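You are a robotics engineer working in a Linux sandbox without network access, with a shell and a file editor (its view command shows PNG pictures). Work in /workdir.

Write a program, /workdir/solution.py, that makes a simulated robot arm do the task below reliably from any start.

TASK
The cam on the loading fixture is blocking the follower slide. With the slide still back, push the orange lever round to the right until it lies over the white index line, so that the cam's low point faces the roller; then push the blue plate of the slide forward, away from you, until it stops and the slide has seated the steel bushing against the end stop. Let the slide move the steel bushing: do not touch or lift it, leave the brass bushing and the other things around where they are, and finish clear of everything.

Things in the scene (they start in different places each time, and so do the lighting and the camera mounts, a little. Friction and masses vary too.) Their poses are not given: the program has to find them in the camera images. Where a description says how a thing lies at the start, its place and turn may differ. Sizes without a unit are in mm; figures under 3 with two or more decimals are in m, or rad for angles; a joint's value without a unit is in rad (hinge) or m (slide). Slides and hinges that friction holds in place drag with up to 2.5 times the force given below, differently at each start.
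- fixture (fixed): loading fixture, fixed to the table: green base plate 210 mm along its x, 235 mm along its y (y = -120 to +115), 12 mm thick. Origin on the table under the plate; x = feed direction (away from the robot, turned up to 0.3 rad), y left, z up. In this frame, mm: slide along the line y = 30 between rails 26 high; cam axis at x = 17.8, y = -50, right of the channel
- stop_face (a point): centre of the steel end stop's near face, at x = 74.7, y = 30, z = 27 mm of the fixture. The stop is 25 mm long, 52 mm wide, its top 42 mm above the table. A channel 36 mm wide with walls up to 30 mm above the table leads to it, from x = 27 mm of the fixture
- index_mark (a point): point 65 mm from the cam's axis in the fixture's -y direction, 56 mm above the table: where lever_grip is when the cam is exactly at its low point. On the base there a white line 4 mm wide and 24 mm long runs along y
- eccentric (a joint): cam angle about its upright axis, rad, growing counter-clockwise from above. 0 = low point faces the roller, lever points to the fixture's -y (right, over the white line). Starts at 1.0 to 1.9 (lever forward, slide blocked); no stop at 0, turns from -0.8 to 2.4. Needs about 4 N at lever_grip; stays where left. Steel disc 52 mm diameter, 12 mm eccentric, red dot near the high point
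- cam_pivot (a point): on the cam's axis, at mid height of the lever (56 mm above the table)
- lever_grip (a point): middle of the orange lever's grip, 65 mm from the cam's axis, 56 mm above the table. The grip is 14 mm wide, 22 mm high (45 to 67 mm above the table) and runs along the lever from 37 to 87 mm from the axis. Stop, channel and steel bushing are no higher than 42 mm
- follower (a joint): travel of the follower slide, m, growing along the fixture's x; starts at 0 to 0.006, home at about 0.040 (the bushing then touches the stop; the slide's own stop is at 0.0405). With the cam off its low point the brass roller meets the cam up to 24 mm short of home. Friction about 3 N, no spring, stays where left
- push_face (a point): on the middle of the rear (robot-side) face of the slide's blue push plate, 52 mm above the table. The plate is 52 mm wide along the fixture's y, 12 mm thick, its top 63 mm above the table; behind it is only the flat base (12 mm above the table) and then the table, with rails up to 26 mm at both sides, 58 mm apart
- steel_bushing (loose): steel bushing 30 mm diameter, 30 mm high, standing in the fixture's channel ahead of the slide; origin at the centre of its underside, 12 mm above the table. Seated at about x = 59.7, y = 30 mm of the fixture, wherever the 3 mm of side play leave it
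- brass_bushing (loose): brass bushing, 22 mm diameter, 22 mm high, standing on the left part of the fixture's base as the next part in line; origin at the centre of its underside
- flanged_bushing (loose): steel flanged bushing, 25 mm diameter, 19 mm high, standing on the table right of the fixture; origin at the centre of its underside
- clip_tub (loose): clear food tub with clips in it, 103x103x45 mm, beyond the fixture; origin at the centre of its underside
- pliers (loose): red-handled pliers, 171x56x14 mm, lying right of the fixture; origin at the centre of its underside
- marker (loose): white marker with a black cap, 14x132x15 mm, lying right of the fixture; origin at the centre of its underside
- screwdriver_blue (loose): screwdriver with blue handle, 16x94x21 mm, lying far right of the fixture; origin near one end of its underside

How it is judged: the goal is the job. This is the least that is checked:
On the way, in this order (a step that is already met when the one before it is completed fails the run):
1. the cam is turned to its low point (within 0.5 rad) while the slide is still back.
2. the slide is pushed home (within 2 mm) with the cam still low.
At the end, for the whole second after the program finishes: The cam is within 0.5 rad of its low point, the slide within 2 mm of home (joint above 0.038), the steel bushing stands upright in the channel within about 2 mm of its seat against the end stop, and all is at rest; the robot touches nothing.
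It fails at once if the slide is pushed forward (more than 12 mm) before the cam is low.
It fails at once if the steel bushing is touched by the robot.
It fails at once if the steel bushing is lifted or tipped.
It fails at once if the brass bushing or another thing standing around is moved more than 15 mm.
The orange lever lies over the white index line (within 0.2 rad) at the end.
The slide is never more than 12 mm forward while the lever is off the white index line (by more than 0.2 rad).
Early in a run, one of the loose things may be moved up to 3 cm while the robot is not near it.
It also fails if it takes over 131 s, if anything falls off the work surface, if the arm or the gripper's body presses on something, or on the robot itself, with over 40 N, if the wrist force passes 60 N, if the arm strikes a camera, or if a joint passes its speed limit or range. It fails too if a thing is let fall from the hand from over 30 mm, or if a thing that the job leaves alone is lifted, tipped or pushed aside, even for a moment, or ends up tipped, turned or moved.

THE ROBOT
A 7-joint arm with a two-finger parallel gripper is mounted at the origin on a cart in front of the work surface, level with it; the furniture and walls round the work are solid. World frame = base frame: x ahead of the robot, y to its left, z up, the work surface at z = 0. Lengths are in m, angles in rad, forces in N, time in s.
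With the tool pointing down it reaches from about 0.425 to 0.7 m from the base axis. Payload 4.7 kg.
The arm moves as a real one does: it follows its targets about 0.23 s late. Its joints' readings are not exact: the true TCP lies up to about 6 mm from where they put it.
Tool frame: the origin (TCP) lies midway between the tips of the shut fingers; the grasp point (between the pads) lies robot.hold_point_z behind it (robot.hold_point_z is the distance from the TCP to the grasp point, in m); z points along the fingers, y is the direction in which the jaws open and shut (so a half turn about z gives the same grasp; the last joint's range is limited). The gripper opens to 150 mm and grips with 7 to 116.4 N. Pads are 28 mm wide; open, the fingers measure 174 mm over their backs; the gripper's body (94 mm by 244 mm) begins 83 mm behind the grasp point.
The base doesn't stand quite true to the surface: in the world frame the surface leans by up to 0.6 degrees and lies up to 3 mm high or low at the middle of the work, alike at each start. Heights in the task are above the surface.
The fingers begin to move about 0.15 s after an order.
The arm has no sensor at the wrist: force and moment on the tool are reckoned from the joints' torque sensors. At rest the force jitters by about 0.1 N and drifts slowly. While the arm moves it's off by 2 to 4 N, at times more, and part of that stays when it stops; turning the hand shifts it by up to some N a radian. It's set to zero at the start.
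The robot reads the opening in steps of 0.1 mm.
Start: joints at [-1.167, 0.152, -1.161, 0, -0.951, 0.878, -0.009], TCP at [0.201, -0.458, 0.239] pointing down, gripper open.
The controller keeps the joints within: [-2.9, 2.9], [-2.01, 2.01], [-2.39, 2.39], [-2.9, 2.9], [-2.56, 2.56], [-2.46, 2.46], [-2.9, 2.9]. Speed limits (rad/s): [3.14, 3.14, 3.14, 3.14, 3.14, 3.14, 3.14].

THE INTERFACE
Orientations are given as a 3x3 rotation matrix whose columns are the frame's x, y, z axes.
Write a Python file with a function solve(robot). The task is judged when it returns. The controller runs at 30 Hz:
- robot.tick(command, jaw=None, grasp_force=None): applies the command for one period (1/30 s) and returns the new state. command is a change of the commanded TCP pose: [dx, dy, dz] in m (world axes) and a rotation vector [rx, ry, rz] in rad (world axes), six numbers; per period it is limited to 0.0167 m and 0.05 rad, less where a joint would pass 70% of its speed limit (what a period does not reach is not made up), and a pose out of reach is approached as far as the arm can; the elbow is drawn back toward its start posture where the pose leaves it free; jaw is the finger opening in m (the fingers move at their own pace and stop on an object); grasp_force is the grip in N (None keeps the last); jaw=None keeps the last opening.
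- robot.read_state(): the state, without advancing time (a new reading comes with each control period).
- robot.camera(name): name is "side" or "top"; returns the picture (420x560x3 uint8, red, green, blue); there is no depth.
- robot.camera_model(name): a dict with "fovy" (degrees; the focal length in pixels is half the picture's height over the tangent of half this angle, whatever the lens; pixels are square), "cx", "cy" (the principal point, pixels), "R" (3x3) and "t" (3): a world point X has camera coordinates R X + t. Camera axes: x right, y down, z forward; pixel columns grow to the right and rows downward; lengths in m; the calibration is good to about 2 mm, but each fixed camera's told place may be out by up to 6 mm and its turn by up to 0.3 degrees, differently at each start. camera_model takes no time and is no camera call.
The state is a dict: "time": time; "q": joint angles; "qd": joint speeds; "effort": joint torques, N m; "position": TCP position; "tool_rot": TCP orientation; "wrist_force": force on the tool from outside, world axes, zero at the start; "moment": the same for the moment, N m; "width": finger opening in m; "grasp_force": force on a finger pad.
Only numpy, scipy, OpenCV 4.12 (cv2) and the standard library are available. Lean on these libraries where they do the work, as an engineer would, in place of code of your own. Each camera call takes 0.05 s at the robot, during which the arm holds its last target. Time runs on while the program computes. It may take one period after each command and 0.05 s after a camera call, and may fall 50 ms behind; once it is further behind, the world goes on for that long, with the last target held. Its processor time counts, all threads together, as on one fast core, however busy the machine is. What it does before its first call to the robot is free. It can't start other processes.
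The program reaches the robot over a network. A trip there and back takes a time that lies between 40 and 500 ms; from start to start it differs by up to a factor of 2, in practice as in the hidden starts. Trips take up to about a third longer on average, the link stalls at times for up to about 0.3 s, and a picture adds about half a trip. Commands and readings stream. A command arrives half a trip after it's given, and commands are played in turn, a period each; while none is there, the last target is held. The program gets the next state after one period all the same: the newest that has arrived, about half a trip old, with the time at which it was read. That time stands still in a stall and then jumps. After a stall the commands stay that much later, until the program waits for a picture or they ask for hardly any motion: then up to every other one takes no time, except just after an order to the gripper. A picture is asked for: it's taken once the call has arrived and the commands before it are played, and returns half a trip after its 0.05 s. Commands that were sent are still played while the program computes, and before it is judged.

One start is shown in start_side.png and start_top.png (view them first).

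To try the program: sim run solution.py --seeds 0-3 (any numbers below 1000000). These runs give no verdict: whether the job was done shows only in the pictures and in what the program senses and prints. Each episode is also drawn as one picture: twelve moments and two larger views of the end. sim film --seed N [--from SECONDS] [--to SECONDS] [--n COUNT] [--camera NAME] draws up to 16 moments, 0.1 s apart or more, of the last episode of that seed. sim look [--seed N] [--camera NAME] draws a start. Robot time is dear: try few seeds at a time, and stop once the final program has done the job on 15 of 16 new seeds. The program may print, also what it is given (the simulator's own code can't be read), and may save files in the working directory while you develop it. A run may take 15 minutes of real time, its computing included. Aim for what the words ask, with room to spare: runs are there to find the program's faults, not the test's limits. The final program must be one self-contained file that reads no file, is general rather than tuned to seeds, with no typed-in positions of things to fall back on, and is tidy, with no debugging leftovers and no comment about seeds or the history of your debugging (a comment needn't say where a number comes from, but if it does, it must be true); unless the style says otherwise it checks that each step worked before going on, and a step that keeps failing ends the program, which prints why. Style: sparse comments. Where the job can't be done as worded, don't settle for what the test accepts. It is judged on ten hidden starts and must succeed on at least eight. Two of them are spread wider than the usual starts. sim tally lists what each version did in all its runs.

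View /workdir/start_side.png

View /workdir/start_top.png

```bash
cd /workdir; ls -la; sim --help; sim run --help; sim look --help; nproc; python3 -c "import matplotlib, PIL"
```

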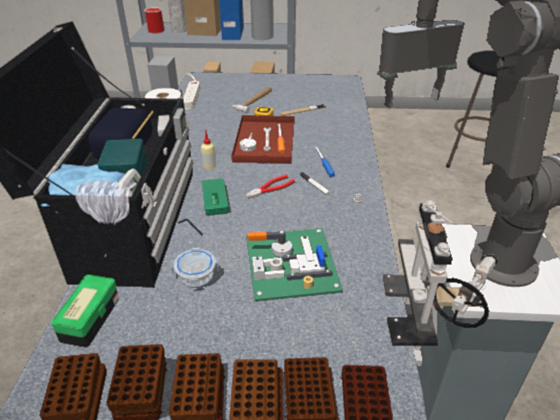

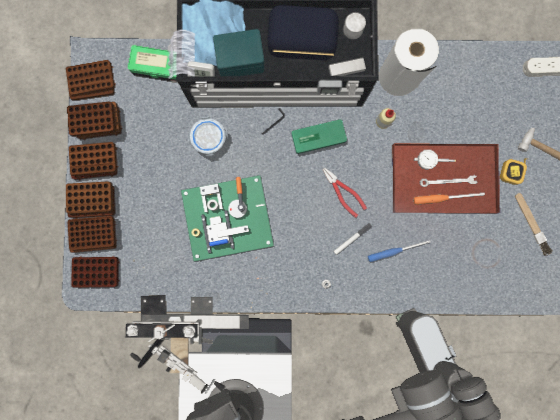

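```text
total 768
drwxr-xr-x  3 agent agent   4096 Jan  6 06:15 .
drwxr-xr-x 23 root  root    4096 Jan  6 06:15 ..
drwxr-xr-x  2 agent agent   4096 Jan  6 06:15 pics
-rw-r--r--  1 agent agent 366640 Jan  1  1970 start_side.png
-rw-r--r--  1 agent agent 401913 Jan  1  1970 start_top.png
usage: sim [-h] {run,look,film,tally} ...

positional arguments:
  {run,look,film,tally}

options:
  -h, --help            show this help message and exit
usage: sim run [-h] [--seeds SEEDS] [--film] program

positional arguments:
  program

options:
  -h, --help     show this help message and exit
  --seeds SEEDS
  --film
usage: sim look [-h] [--seed SEED] [--camera CAMERA]

options:
  -h, --help       show this help message and exit
  --seed SEED
  --camera CAMERA
4
Traceback (most recent call last):
  File "<string>", line 1, in <module>
    import matplotlib, PIL
ModuleNotFoundError: No module named 'matplotlib'
```

```bash
cd /workdir; cat > grab.py <<'E'
import numpy as np, cv2, pickle, time
def solve(robot):
    s=robot.read_state(); print(s, robot.hold_point_z)
    print([a for a in dir(robot) if not a.startswith('_')])
    d={}
    for n in('top','side'):
        d[n]=(robot.camera(n),robot.camera_model(n)); print(d[n][1])
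        d[n+'2']=robot.camera(n)
    pickle.dump(d,open('data/g_%d.pkl'%int(time.time()*1000),'wb'))
    print(robot.read_state()['time'])
E
mkdir -p data; python3 -c "
import cv2,numpy as np
a=cv2.imread('start_top.png')[160:280,165:290];b=cv2.imread('start_side.png')[205:325,230:355]
cv2.imwrite('z.png',cv2.resize(np.hstack([a,b]),None,fx=7,fy=7,interpolation=cv2.INTER_CUBIC))"; sim run grab.py --seeds 0; ls data pics; sim look --seed 1; sim film --help
```

View /workdir/z.png

```text
seed 0: ran (4.68 s)
  peaks (forces smoothed over 0.04 s; joint_speed as a share of its limit): {'wrist_N': 4.59, 'joint_speed': 0.02}
  printed:
    {'time': 0.0, 'q': array([-1.16986309,  0.15896473, -1.17167105,  0.00447798, -0.95642262,
            0.87429442, -0.00933706]), 'qd': array([-3.51587381e-03, -1.50332301e-02,  2.42135034e-02,  4.94110199e-04,
            1.76028648e-02,  6.76864729e-02,  3.15258698e-05]), 'effort': array([ 5.36882264e-02, -2.86378739e+01,  2.27754455e+01, -8.92227441e-01,
            2.68303497e+00,  2.57826893e-01,  1.03599091e-02]), 'position': array([ 0.19933511, -0.45334437,  0.22949535]), 'tool_rot': array([[-0.39983635,  0.91657896, -0.00372798],
           [ 0.9163745 ,  0.39982802,  0.01988301],
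           [ 0.0197149 ,  0.00453372, -0.99979536]]), 'wrist_force': array([0., 0., 0.]), 'moment': array([-0.0034691 , -0.00224394, -0.00521807]), 'grasp_force': 0.0, 'width': 0.149919} 0.0115
    ['PlanningError', 'camera', 'camera_model', 'hold_point_z', 'read_state', 'tick']
    {'fovy': 41.06793007098794, 'cx': 272.2243887494814, 'cy': 203.3332211003771, 'R': array([[ 2.67020321e-03, -9.99996320e-01, -4.80046747e-04],
           [-9.95643363e-01, -2.61383622e-03, -9.32065563e-02],
           [ 9.32049585e-02,  7.26835803e-04, -9.95646678e-01]]), 't': array([-0.0943206 ,  0.59897278,  1.56814408])}
    {'fovy': 46.24387499008828, 'cx': 275.4567865499441, 'cy': 214.47910276570002, 'R': array([[-0.99840485, -0.05599394, -0.0072413 ],
           [-0.02724481,  0.59013441, -0.80684515],
           [ 0.04945178, -0.80536083, -0.5907186 ]]), 't': array([0.56942651, 0.13723045, 1.23917056])}
    3.1333
1 run
data:
g_1799216179221.pkl

pics:
picture: /workdir/pics/look_1.png
usage: sim film [-h] [--seed SEED] [--from START] [--to STOP] [--n N]
                [--camera CAMERA]

options:
  -h, --help       show this help message and exit
  --seed SEED
  --from START
  --to STOP
  --n N
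  --camera CAMERA
```

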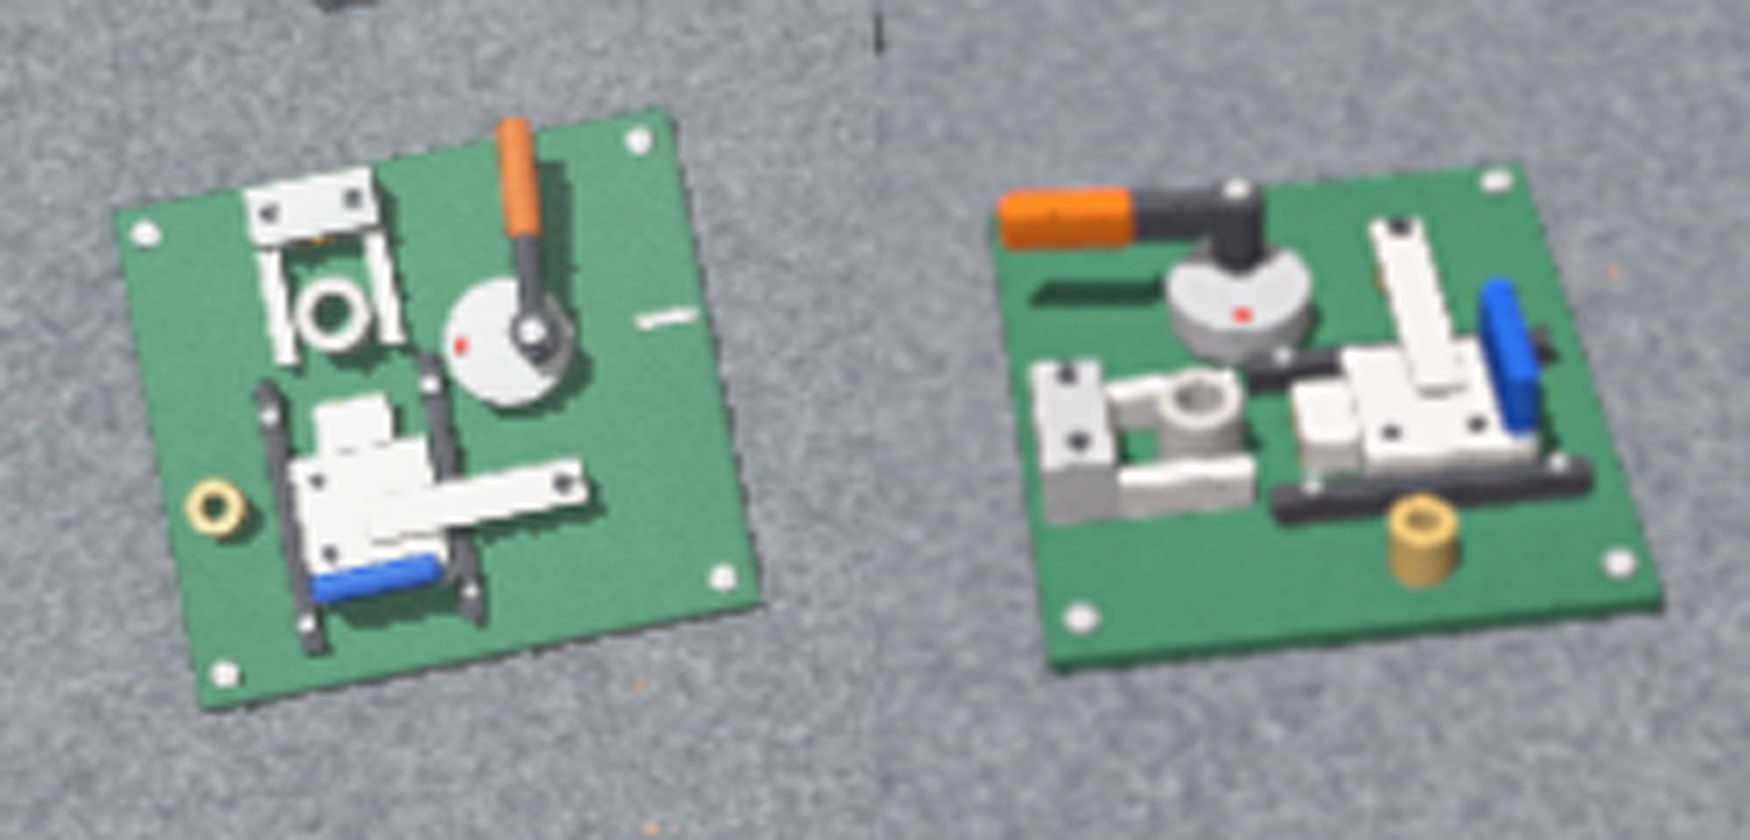

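```bash
cd /workdir; for s in 2 3 4 5 6 7 8 9; do sim look --seed $s; done; sim look --seed 1 --camera top; python3 -c "
import cv2,glob
for f in sorted(glob.glob('pics/*')): print(f,cv2.imread(f).shape)"; sim tally
```

View /workdir/pics/look_2.png

```text
picture: /workdir/pics/look_2.png
picture: /workdir/pics/look_3.png
picture: /workdir/pics/look_4.png
picture: /workdir/pics/look_5.png
picture: /workdir/pics/look_6.png
picture: /workdir/pics/look_7.png
picture: /workdir/pics/look_8.png
picture: /workdir/pics/look_9.png
picture: /workdir/pics/look_10.png
pics/look_1.png (420, 560, 3)
pics/look_10.png (420, 560, 3)
pics/look_2.png (420, 560, 3)
pics/look_3.png (420, 560, 3)
pics/look_4.png (420, 560, 3)
pics/look_5.png (420, 560, 3)
pics/look_6.png (420, 560, 3)
pics/look_7.png (420, 560, 3)
pics/look_8.png (420, 560, 3)
pics/look_9.png (420, 560, 3)
version 1, grab.py: 1 runs, on seeds 0; peak wrist force 5 N, highest fall 0 mm, largest shift of a thing to be left alone 0 mm
The program as it stands hasn't run.
```

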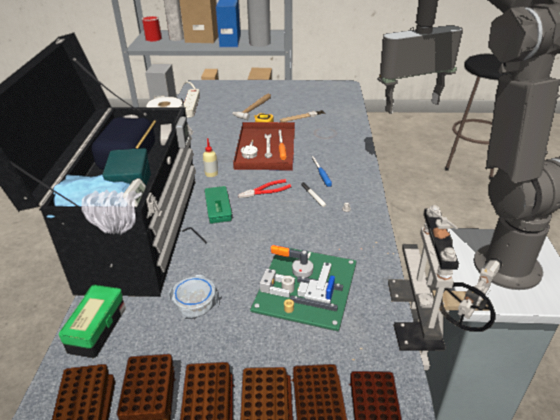

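```bash
cd /workdir; cat > grab.py <<'E'
import numpy as np, cv2, pickle, time
def solve(robot):
    d={}
    for n in('top','side'):
        d[n]=(robot.camera(n),robot.camera_model(n))
    pickle.dump(d,open('data/g_%d.pkl'%int(time.time()*1000),'wb'))
E
sim run grab.py --seeds 1-7 | grep seed; python3 -c "
import cv2,glob,pickle,numpy as np
T=[];S=[]
for f in sorted(glob.glob('data/g_*')):
    d=pickle.load(open(f,'rb'))
    T.append(d['top'][0][110:310,130:330]);S.append(d['side'][0][170:370,190:390])
    for n in('top','side'):
        m=d[n][1];print(n,np.round(-m['R'].T@m['t'],3),round(m['fovy'],2),end=' ')
    print()
im=np.vstack([np.hstack(T[:4]),np.hstack(S[:4]),np.hstack(T[4:]),np.hstack(S[4:])])
cv2.imwrite('z.png',cv2.resize(im[...,::-1],None,fx=2,fy=2,interpolation=cv2.INTER_CUBIC))
cv2.imwrite('z2.png',cv2.resize(d['side'][0][0:140,350:500,::-1],None,fx=6,fy=6,interpolation=cv2.INTER_CUBIC))
"
```

View /workdir/z.png

View /workdir/z2.png

```text
seed 1: ran (3.02 s)
seed 2: ran (2.65 s)
seed 3: ran (2.96 s)
seed 4: ran (2.99 s)
seed 5: ran (2.81 s)
seed 6: ran (2.64 s)
seed 7: ran (2.98 s)
top [ 0.45  -0.094  1.617] 41.07 side [0.511 0.949 0.847] 46.24 
top [ 0.437 -0.112  1.641] 41.07 side [0.534 0.949 0.865] 46.24 
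top [ 0.45  -0.105  1.613] 41.07 side [0.529 0.954 0.87 ] 46.24 
top [ 0.452 -0.113  1.636] 41.07 side [0.511 0.946 0.862] 46.24 
top [ 0.452 -0.106  1.609] 41.07 side [0.518 0.955 0.871] 46.24 
top [ 0.427 -0.106  1.639] 41.07 side [0.54  0.944 0.856] 46.24 
top [ 0.435 -0.125  1.64 ] 41.07 side [0.514 0.944 0.871] 46.24 
top [ 0.452 -0.096  1.609] 41.07 side [0.513 0.93  0.841] 46.24
```

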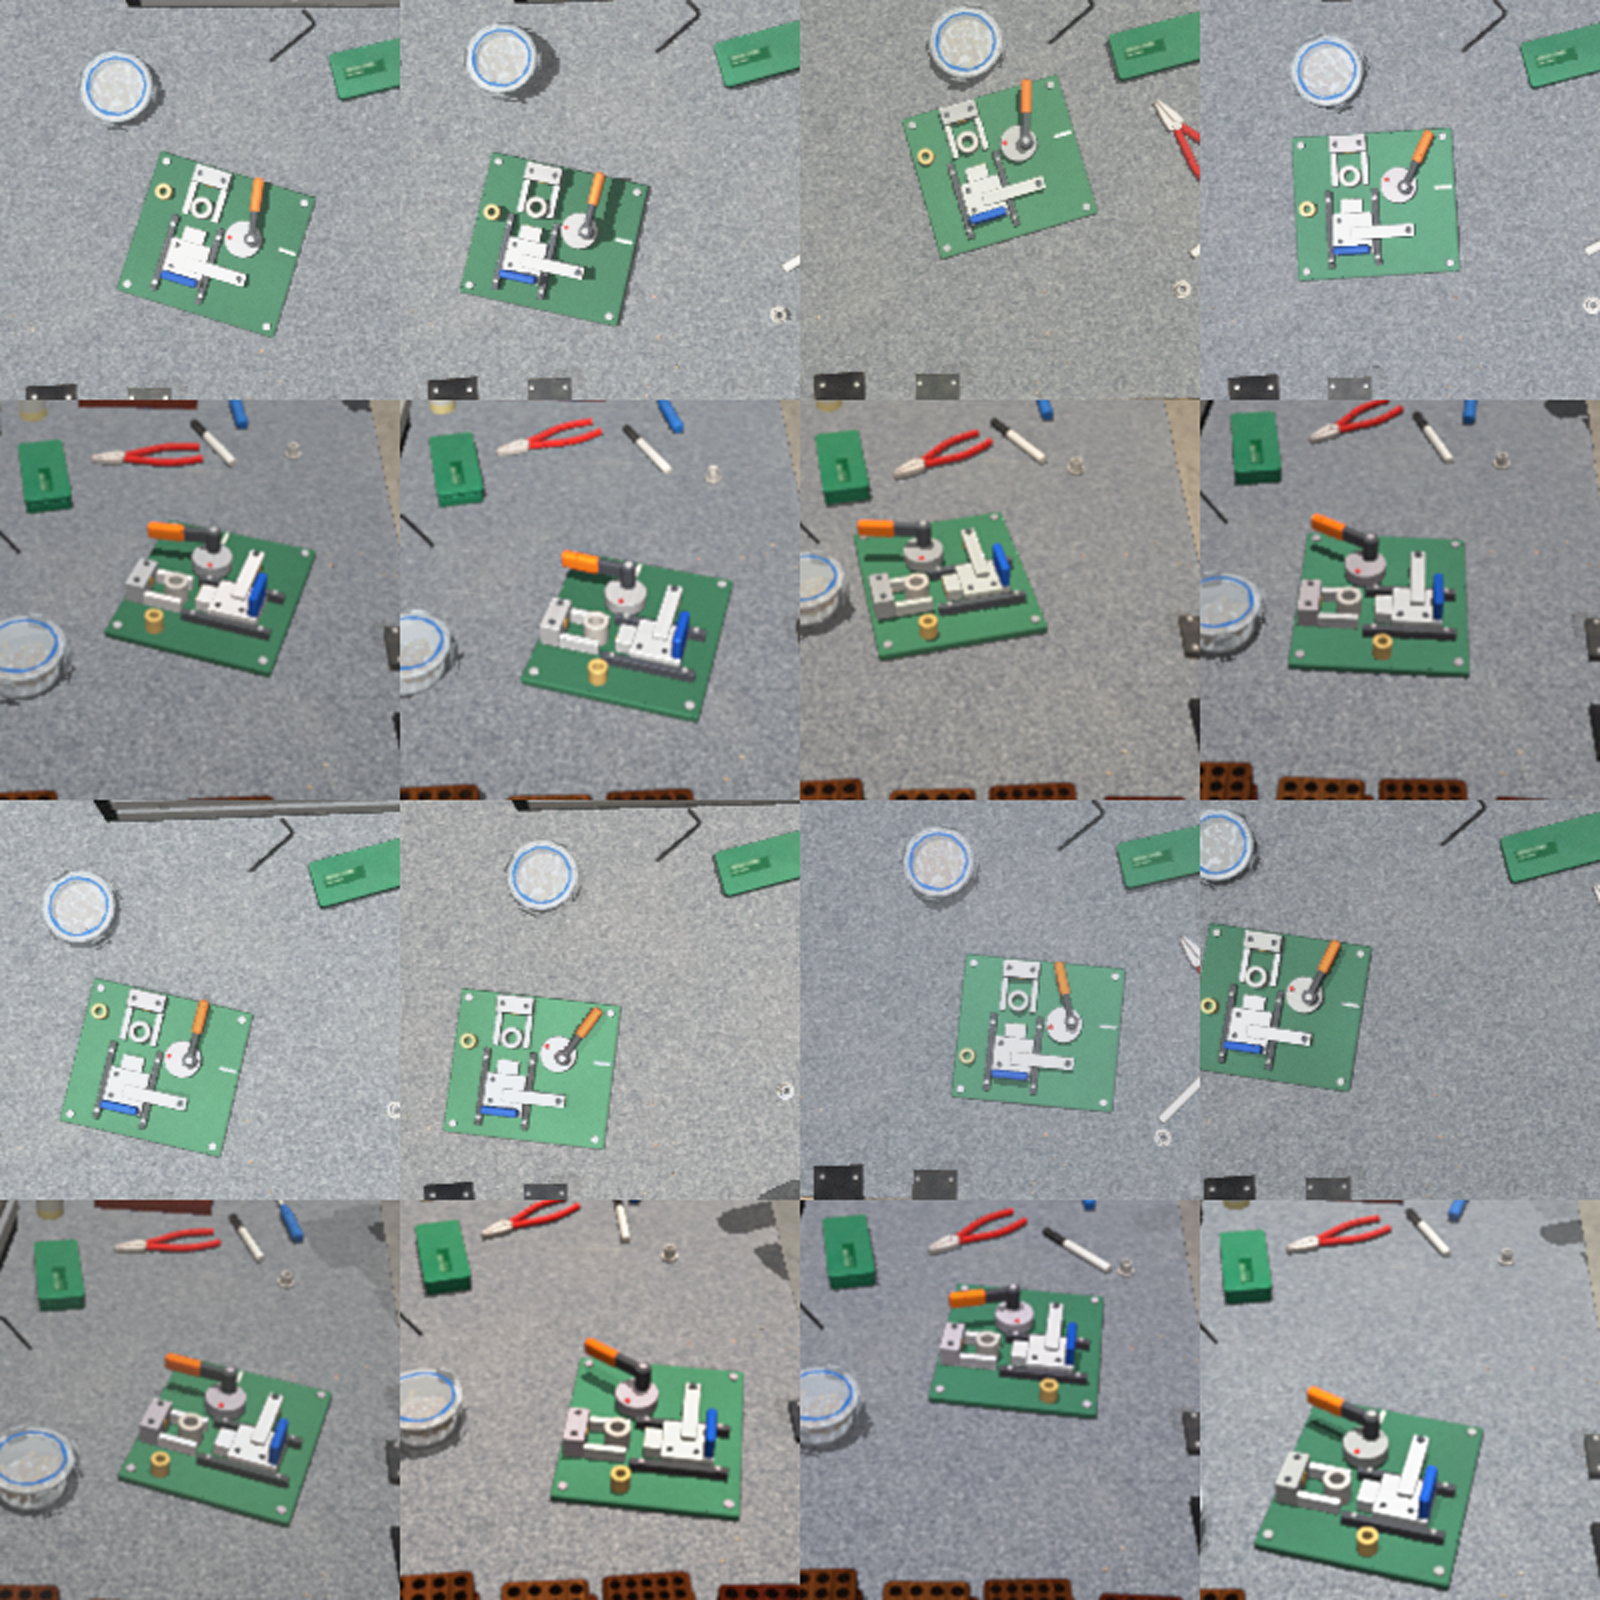

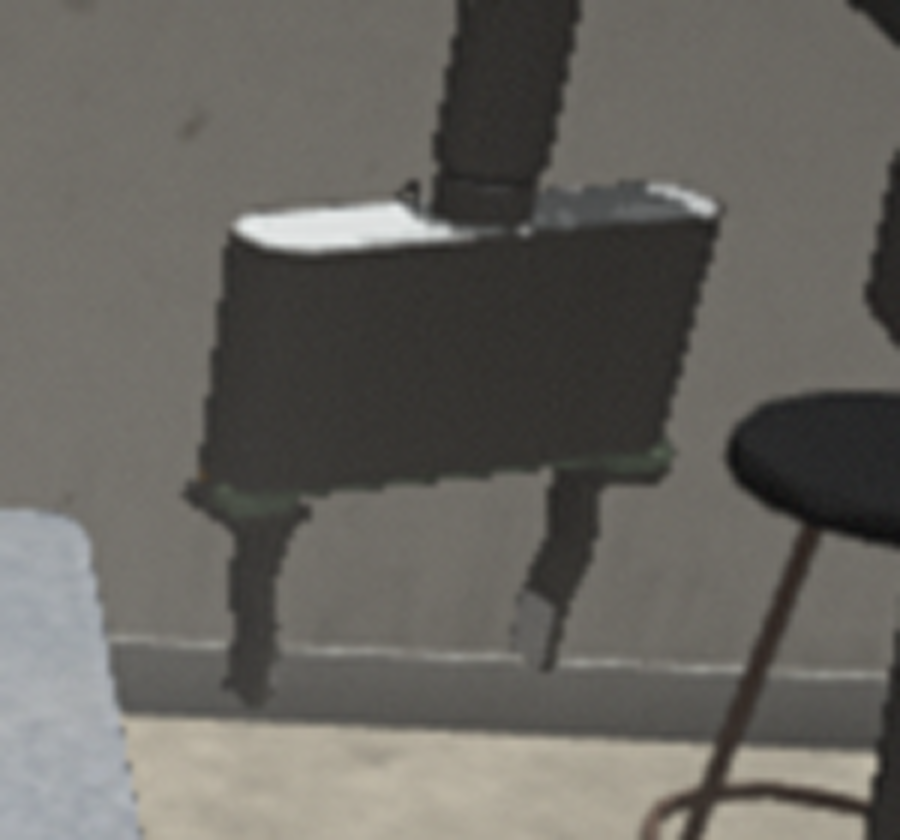

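```bash
cd /workdir; cat > geo.py <<'E'
import cv2,glob,pickle,numpy as np
def P(m):
    f=210/np.tan(np.radians(m['fovy'])/2)
    return np.array([[f,0,m['cx']],[0,f,m['cy']],[0,0,1]])@np.c_[m['R'],m['t']]
def H(m,z):
    p=P(m);return np.c_[p[:,0],p[:,1],p[:,2]*z+p[:,3]]
def rect(im,m,z,A,size):
    return cv2.warpPerspective(im,H(m,z)@A,size,flags=cv2.INTER_CUBIC|cv2.WARP_INVERSE_MAP)
out=[]
for f in sorted(glob.glob('data/g_*')):
    d=pickle.load(open(f,'rb'))
    for n in('top','side'):
        im,m=d[n]
        A=np.array([[.001,0,.25],[0,.001,-.3],[0,0,1]])
        r=rect(im,m,.012,A,(600,800))
        h=cv2.cvtColor(r,cv2.COLOR_RGB2HSV)
        g=cv2.inRange(h,(55,60,30),(90,255,255))
        cs,_=cv2.findContours(g,cv2.RETR_EXTERNAL,cv2.CHAIN_APPROX_NONE)
        c=max(cs,key=cv2.contourArea)
        (cx,cy),(w,hh),a=cv2.minAreaRect(c)
        if a>45:a-=90;w,hh=hh,w
        a=np.radians(a);c0=np.array([cx*.001+.25,cy*.001-.3]);R=np.array([[np.cos(a),-np.sin(a)],[np.sin(a),np.cos(a)]])
        c0=c0+R@[0,.0025]
        T=np.eye(3);T[:2,:2]=R;T[:2,2]=c0
        B=np.array([[.0005,0,-.13],[0,.0005,-.14],[0,0,1]])
        r=rect(im,m,.012,T@B,(520,560))
        sc=[]
        for sx,sy in((-93,-108),(93,-108),(93,103),(-93,103)):
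            u,v=(sx+130)*2,(sy+140)*2
            p=r[v-18:v+19,u-18:u+19,0].astype(float);p=np.clip(p-(np.median(p)+p.max())/2,0,None);M=cv2.moments(p)
            sc.append((round(sx+(M['m10']/M['m00']-18)/2,1),round(sy+(M['m01']/M['m00']-18)/2,1)))
        print(n,np.round(c0,4),round(a,3),round(w),round(hh),np.array(sc).tolist(),np.median(h[g>0],axis=0))
        if n=='top':out.append(rect(im,m,.05,T@B,(520,560)))
o=np.vstack([np.hstack(out[:3]),np.hstack(out[3:6])])
cv2.imwrite('z.png',o[...,::-1])
d=pickle.load(open(f,'rb'));im,m=d['top']
for nm,px,z in(('toolbox',(280,105),0),('toolbox',(280,85),.25),('mech',(170,325),.2),('mech',(150,297),0),('tub',(208,137),.04)):
    v=np.linalg.solve(H(m,z),[*px,1]);print(nm,v[:2]/v[2])
E
python3 geo.py
```

View /workdir/z.png

```text
top [0.5209 0.008 ] -0.293 209 234 [[-92.3, -105.6], [92.1, -105.8], [92.2, 101.7], [-92.3, 102.4]] [ 73.  93. 155.]
side [0.5152 0.0259] -0.288 207 239 [[-89.4, -112.7], [93.5, -107.5], [93.1, 95.8], [-89.0, 95.5]] [ 74. 117. 125.]
top [0.5175 0.0906] -0.248 209 234 [[-92.8, -105.0], [91.6, -104.7], [92.0, 103.2], [-92.2, 103.0]] [ 73.  93. 153.]
Traceback (most recent call last):
  File "/workdir/geo.py", line 31, in <module>
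    sc.append((round(sx+(M['m10']/M['m00']-18)/2,1),round(sy+(M['m01']/M['m00']-18)/2,1)))
                         ~~~~~~~~^~~~~~~~~
ZeroDivisionError: float division by zero
```

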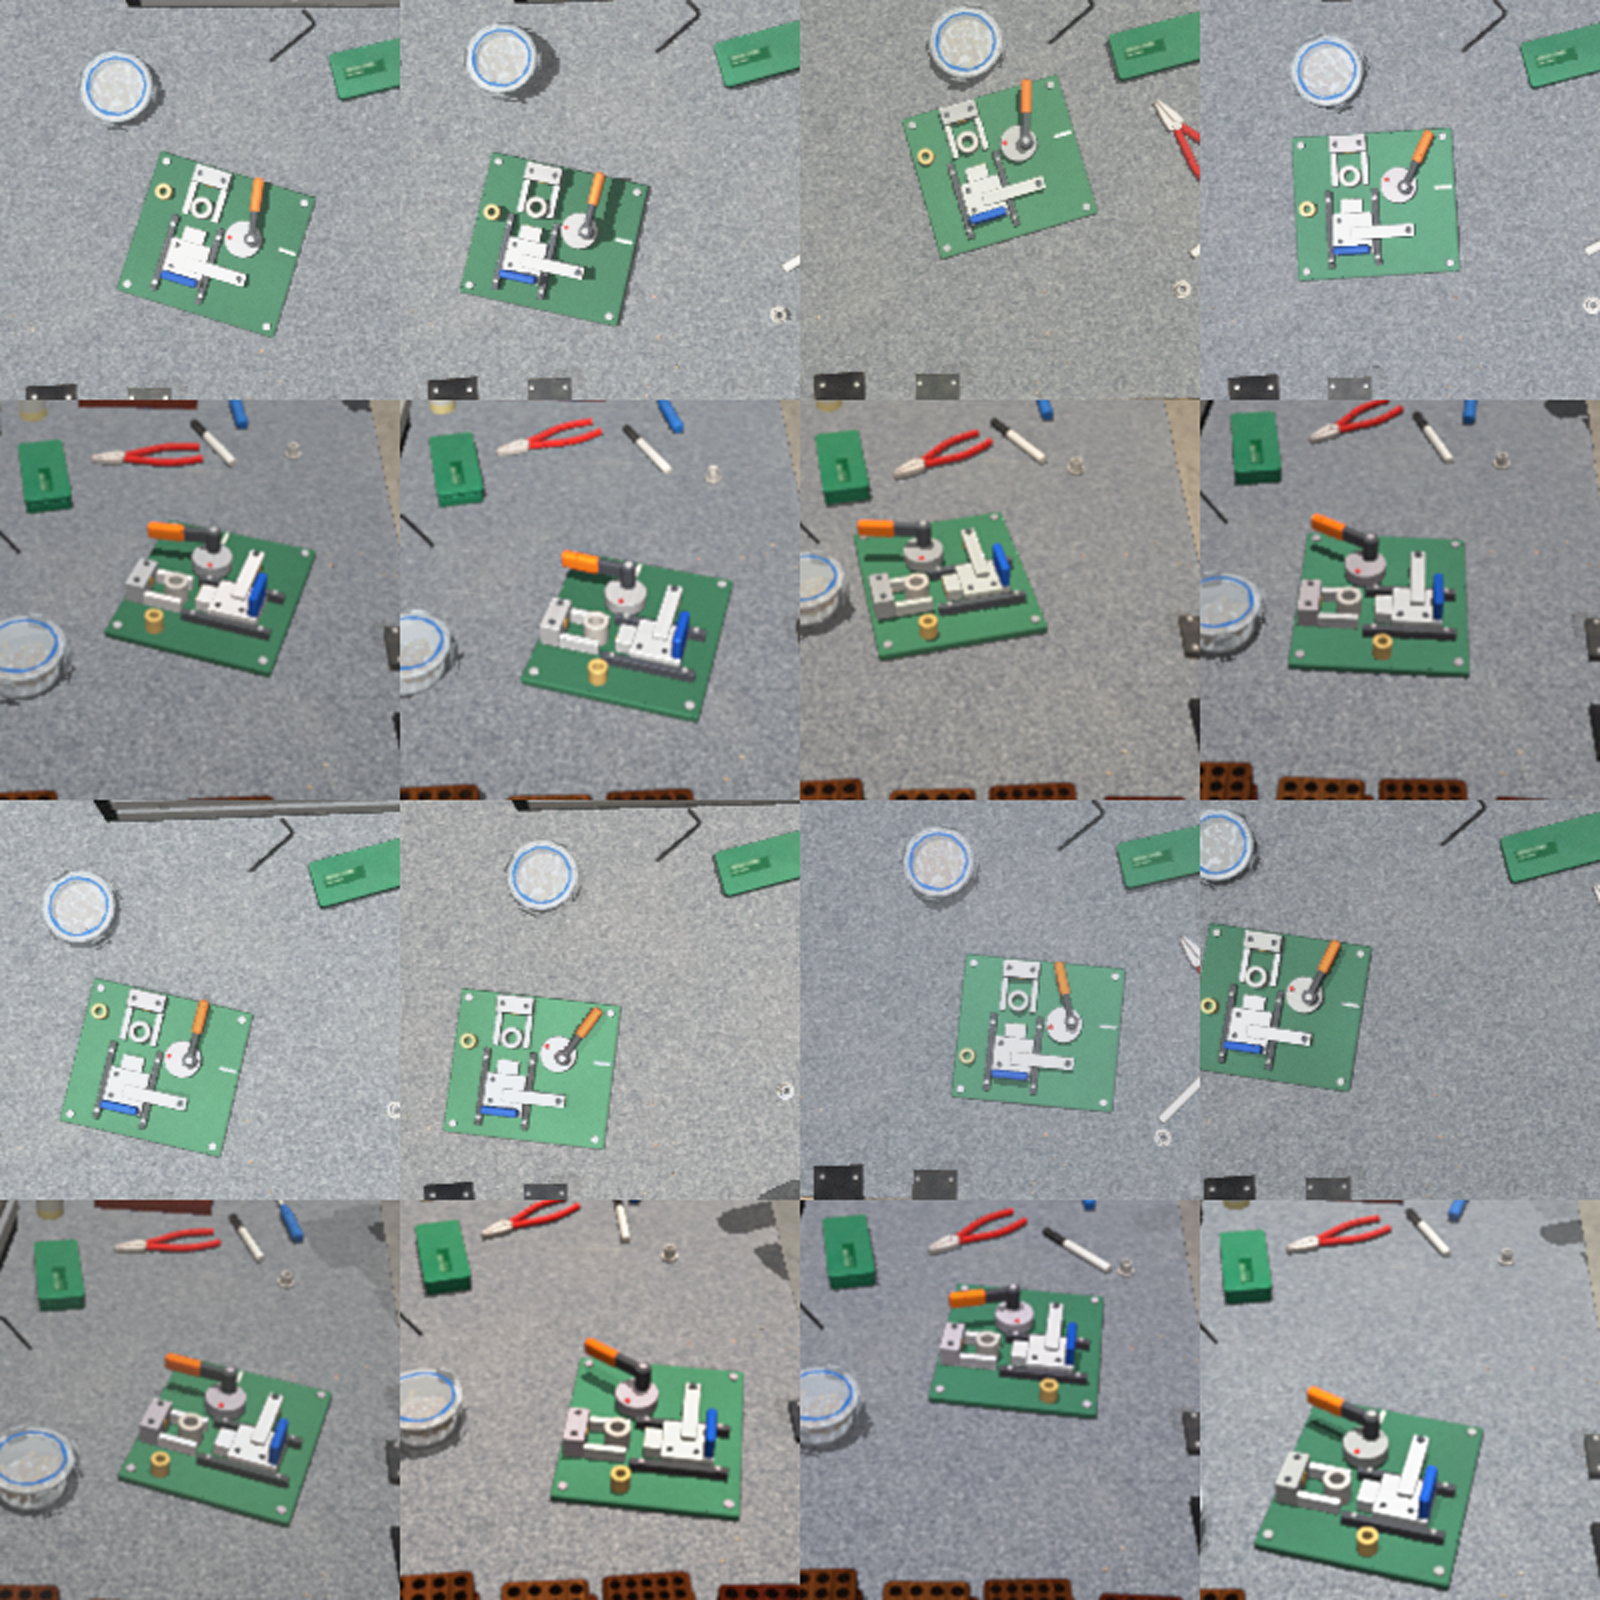

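```bash
cd /workdir; cat > geo.py <<'E'
import cv2,glob,pickle,numpy as np
def P(m):
    f=210/np.tan(np.radians(m['fovy'])/2)
    return np.array([[f,0,m['cx']],[0,f,m['cy']],[0,0,1]])@np.c_[m['R'],m['t']]
def H(m,z):
    p=P(m);return np.c_[p[:,0],p[:,1],p[:,2]*z+p[:,3]]
def rect(im,m,z,A,size):
    return cv2.warpPerspective(im,H(m,z)@A,size,flags=cv2.INTER_CUBIC|cv2.WARP_INVERSE_MAP)
out=[];out2=[]
S=np.array([(-92,-107),(92,-107),(92,102),(-92,102)])
for f in sorted(glob.glob('data/g_*')):
    d=pickle.load(open(f,'rb'))
    for n in('top','side'):
        im,m=d[n]
        A=np.array([[.001,0,.25],[0,.001,-.3],[0,0,1]])
        r=rect(im,m,.013,A,(600,800))
        h=cv2.cvtColor(r,cv2.COLOR_RGB2HSV)
        g=cv2.inRange(h,(55,60,30),(90,255,255))
        cs,_=cv2.findContours(g,cv2.RETR_EXTERNAL,cv2.CHAIN_APPROX_NONE)
        c=max(cs,key=cv2.contourArea)
        (cx,cy),(w,hh),a=cv2.minAreaRect(c)
        if a>45:a-=90;w,hh=hh,w
        a=np.radians(a);R=np.array([[np.cos(a),-np.sin(a)],[np.sin(a),np.cos(a)]])
        if n=='top':
            c0=np.array([cx,cy])+R@[0,2.5];G=S@R.T+c0
        else:
            G=G+[0,0]
        r=r.min(2).astype(np.float32)
        b=cv2.GaussianBlur(r,None,3)-cv2.GaussianBlur(r,None,7)
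        W=25
        acc=sum(np.minimum(cv2.getRectSubPix(b,(2*W+1,)*2,tuple(map(float,p))),25) for p in G)
        sh=np.array(cv2.minMaxLoc(acc)[3])-W
        Q=[]
        for p in G+sh:
            pp=cv2.getRectSubPix(b,(15,15),tuple(map(float,p)));M=cv2.moments(np.clip(pp-pp.max()*.6,0,None))
            Q.append(p+[M['m10']/M['m00']-7,M['m01']/M['m00']-7])
        Q=np.array(Q)
        q=Q-Q.mean(0);s=S-S.mean(0)
        a=np.arctan2((s[:,0]*q[:,1]-s[:,1]*q[:,0]).sum(),(s*q).sum());R=np.array([[np.cos(a),-np.sin(a)],[np.sin(a),np.cos(a)]])
        c0=Q.mean(0)-R@S.mean(0)
        print(n,np.round(c0+[250,-300],1),round(a,3),np.round((Q-c0)@R-S,1).tolist())
        T=np.eye(3);T[:2,:2]=R;T[:2,2]=c0*.001+[.25,-.3]
        B=np.array([[.0005,0,-.13],[0,-.0005,.14],[0,0,1]])
        (out if n=='top' else out2).append(rect(im,m,.063 if n=='top' else .042,T@B,(520,560)))
o=np.vstack([np.hstack(out[:3]),np.hstack(out2[:3])])
cv2.imwrite('z.png',o[...,::-1])
d=pickle.load(open(f,'rb'));im,m=d['top']
for nm,px,z in(('toolbox',(280,105),0),('toolbox',(280,85),.25),('mech',(170,325),.2),('mech',(150,297),0),('tub',(208,137),.04)):
    v=np.linalg.solve(H(m,z),[*px,1]);print(nm,v[:2]/v[2])
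E
python3 geo.py
```

View /workdir/z.png

```text
top [521.1   8.7] -0.294 [[0.1, 0.9], [0.1, 0.7], [-0.1, -0.9], [-0.1, -0.7]]
side [515.1  18.6] -0.29 [[0.7, 2.5], [0.3, -1.2], [-1.8, 0.1], [0.9, -1.4]]
top [517.7  92. ] -0.248 [[-0.1, 0.5], [-0.2, 0.8], [0.0, -0.5], [0.2, -0.8]]
side [519.8 104.4] -0.238 [[1.3, 1.2], [-2.9, 6.0], [-0.3, -4.1], [2.0, -3.1]]
top [599.5  16. ] 0.267 [[0.6, 1.2], [-0.3, 0.9], [-0.4, -1.2], [0.1, -0.9]]
side [602.6   8.2] 0.273 [[-0.1, 1.1], [-0.8, 3.0], [0.2, -2.0], [0.7, -2.1]]
top [558.6  56.4] 0.05 [[0.0, 0.6], [-0.1, 1.0], [-0.2, -0.9], [0.3, -0.7]]
side [559.5  58.9] 0.047 [[-0.0, 0.1], [-0.2, 0.1], [0.2, 0.1], [0.0, -0.3]]
top [498.   74.5] -0.256 [[0.5, 1.3], [-0.4, 1.0], [-0.6, -1.1], [0.5, -1.1]]
side [503.8  73.7] -0.263 [[2.4, 3.3], [-0.0, -5.9], [-2.1, 3.2], [-0.3, -0.5]]
top [478.  118.7] -0.133 [[0.3, 1.2], [-0.4, 0.9], [-0.5, -0.9], [0.5, -1.3]]
side [478.2 119.1] -0.128 [[0.5, 1.4], [-0.4, 0.7], [-0.2, -0.8], [0.1, -1.3]]
top [512.8 -46.4] -0.073 [[0.1, 0.8], [-0.2, 0.8], [-0.0, -0.7], [0.1, -0.9]]
side [512. -38.] -0.077 [[0.3, 1.0], [-0.5, 1.5], [-0.2, -1.2], [0.4, -1.3]]
top [555.5 168.6] -0.161 [[0.2, 0.8], [-0.2, 0.8], [0.1, -0.8], [-0.0, -0.8]]
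Traceback (most recent call last):
  File "/workdir/geo.py", line 36, in <module>
    Q.append(p+[M['m10']/M['m00']-7,M['m01']/M['m00']-7])
                ~~~~~~~~^~~~~~~~~
ZeroDivisionError: float division by zero
```

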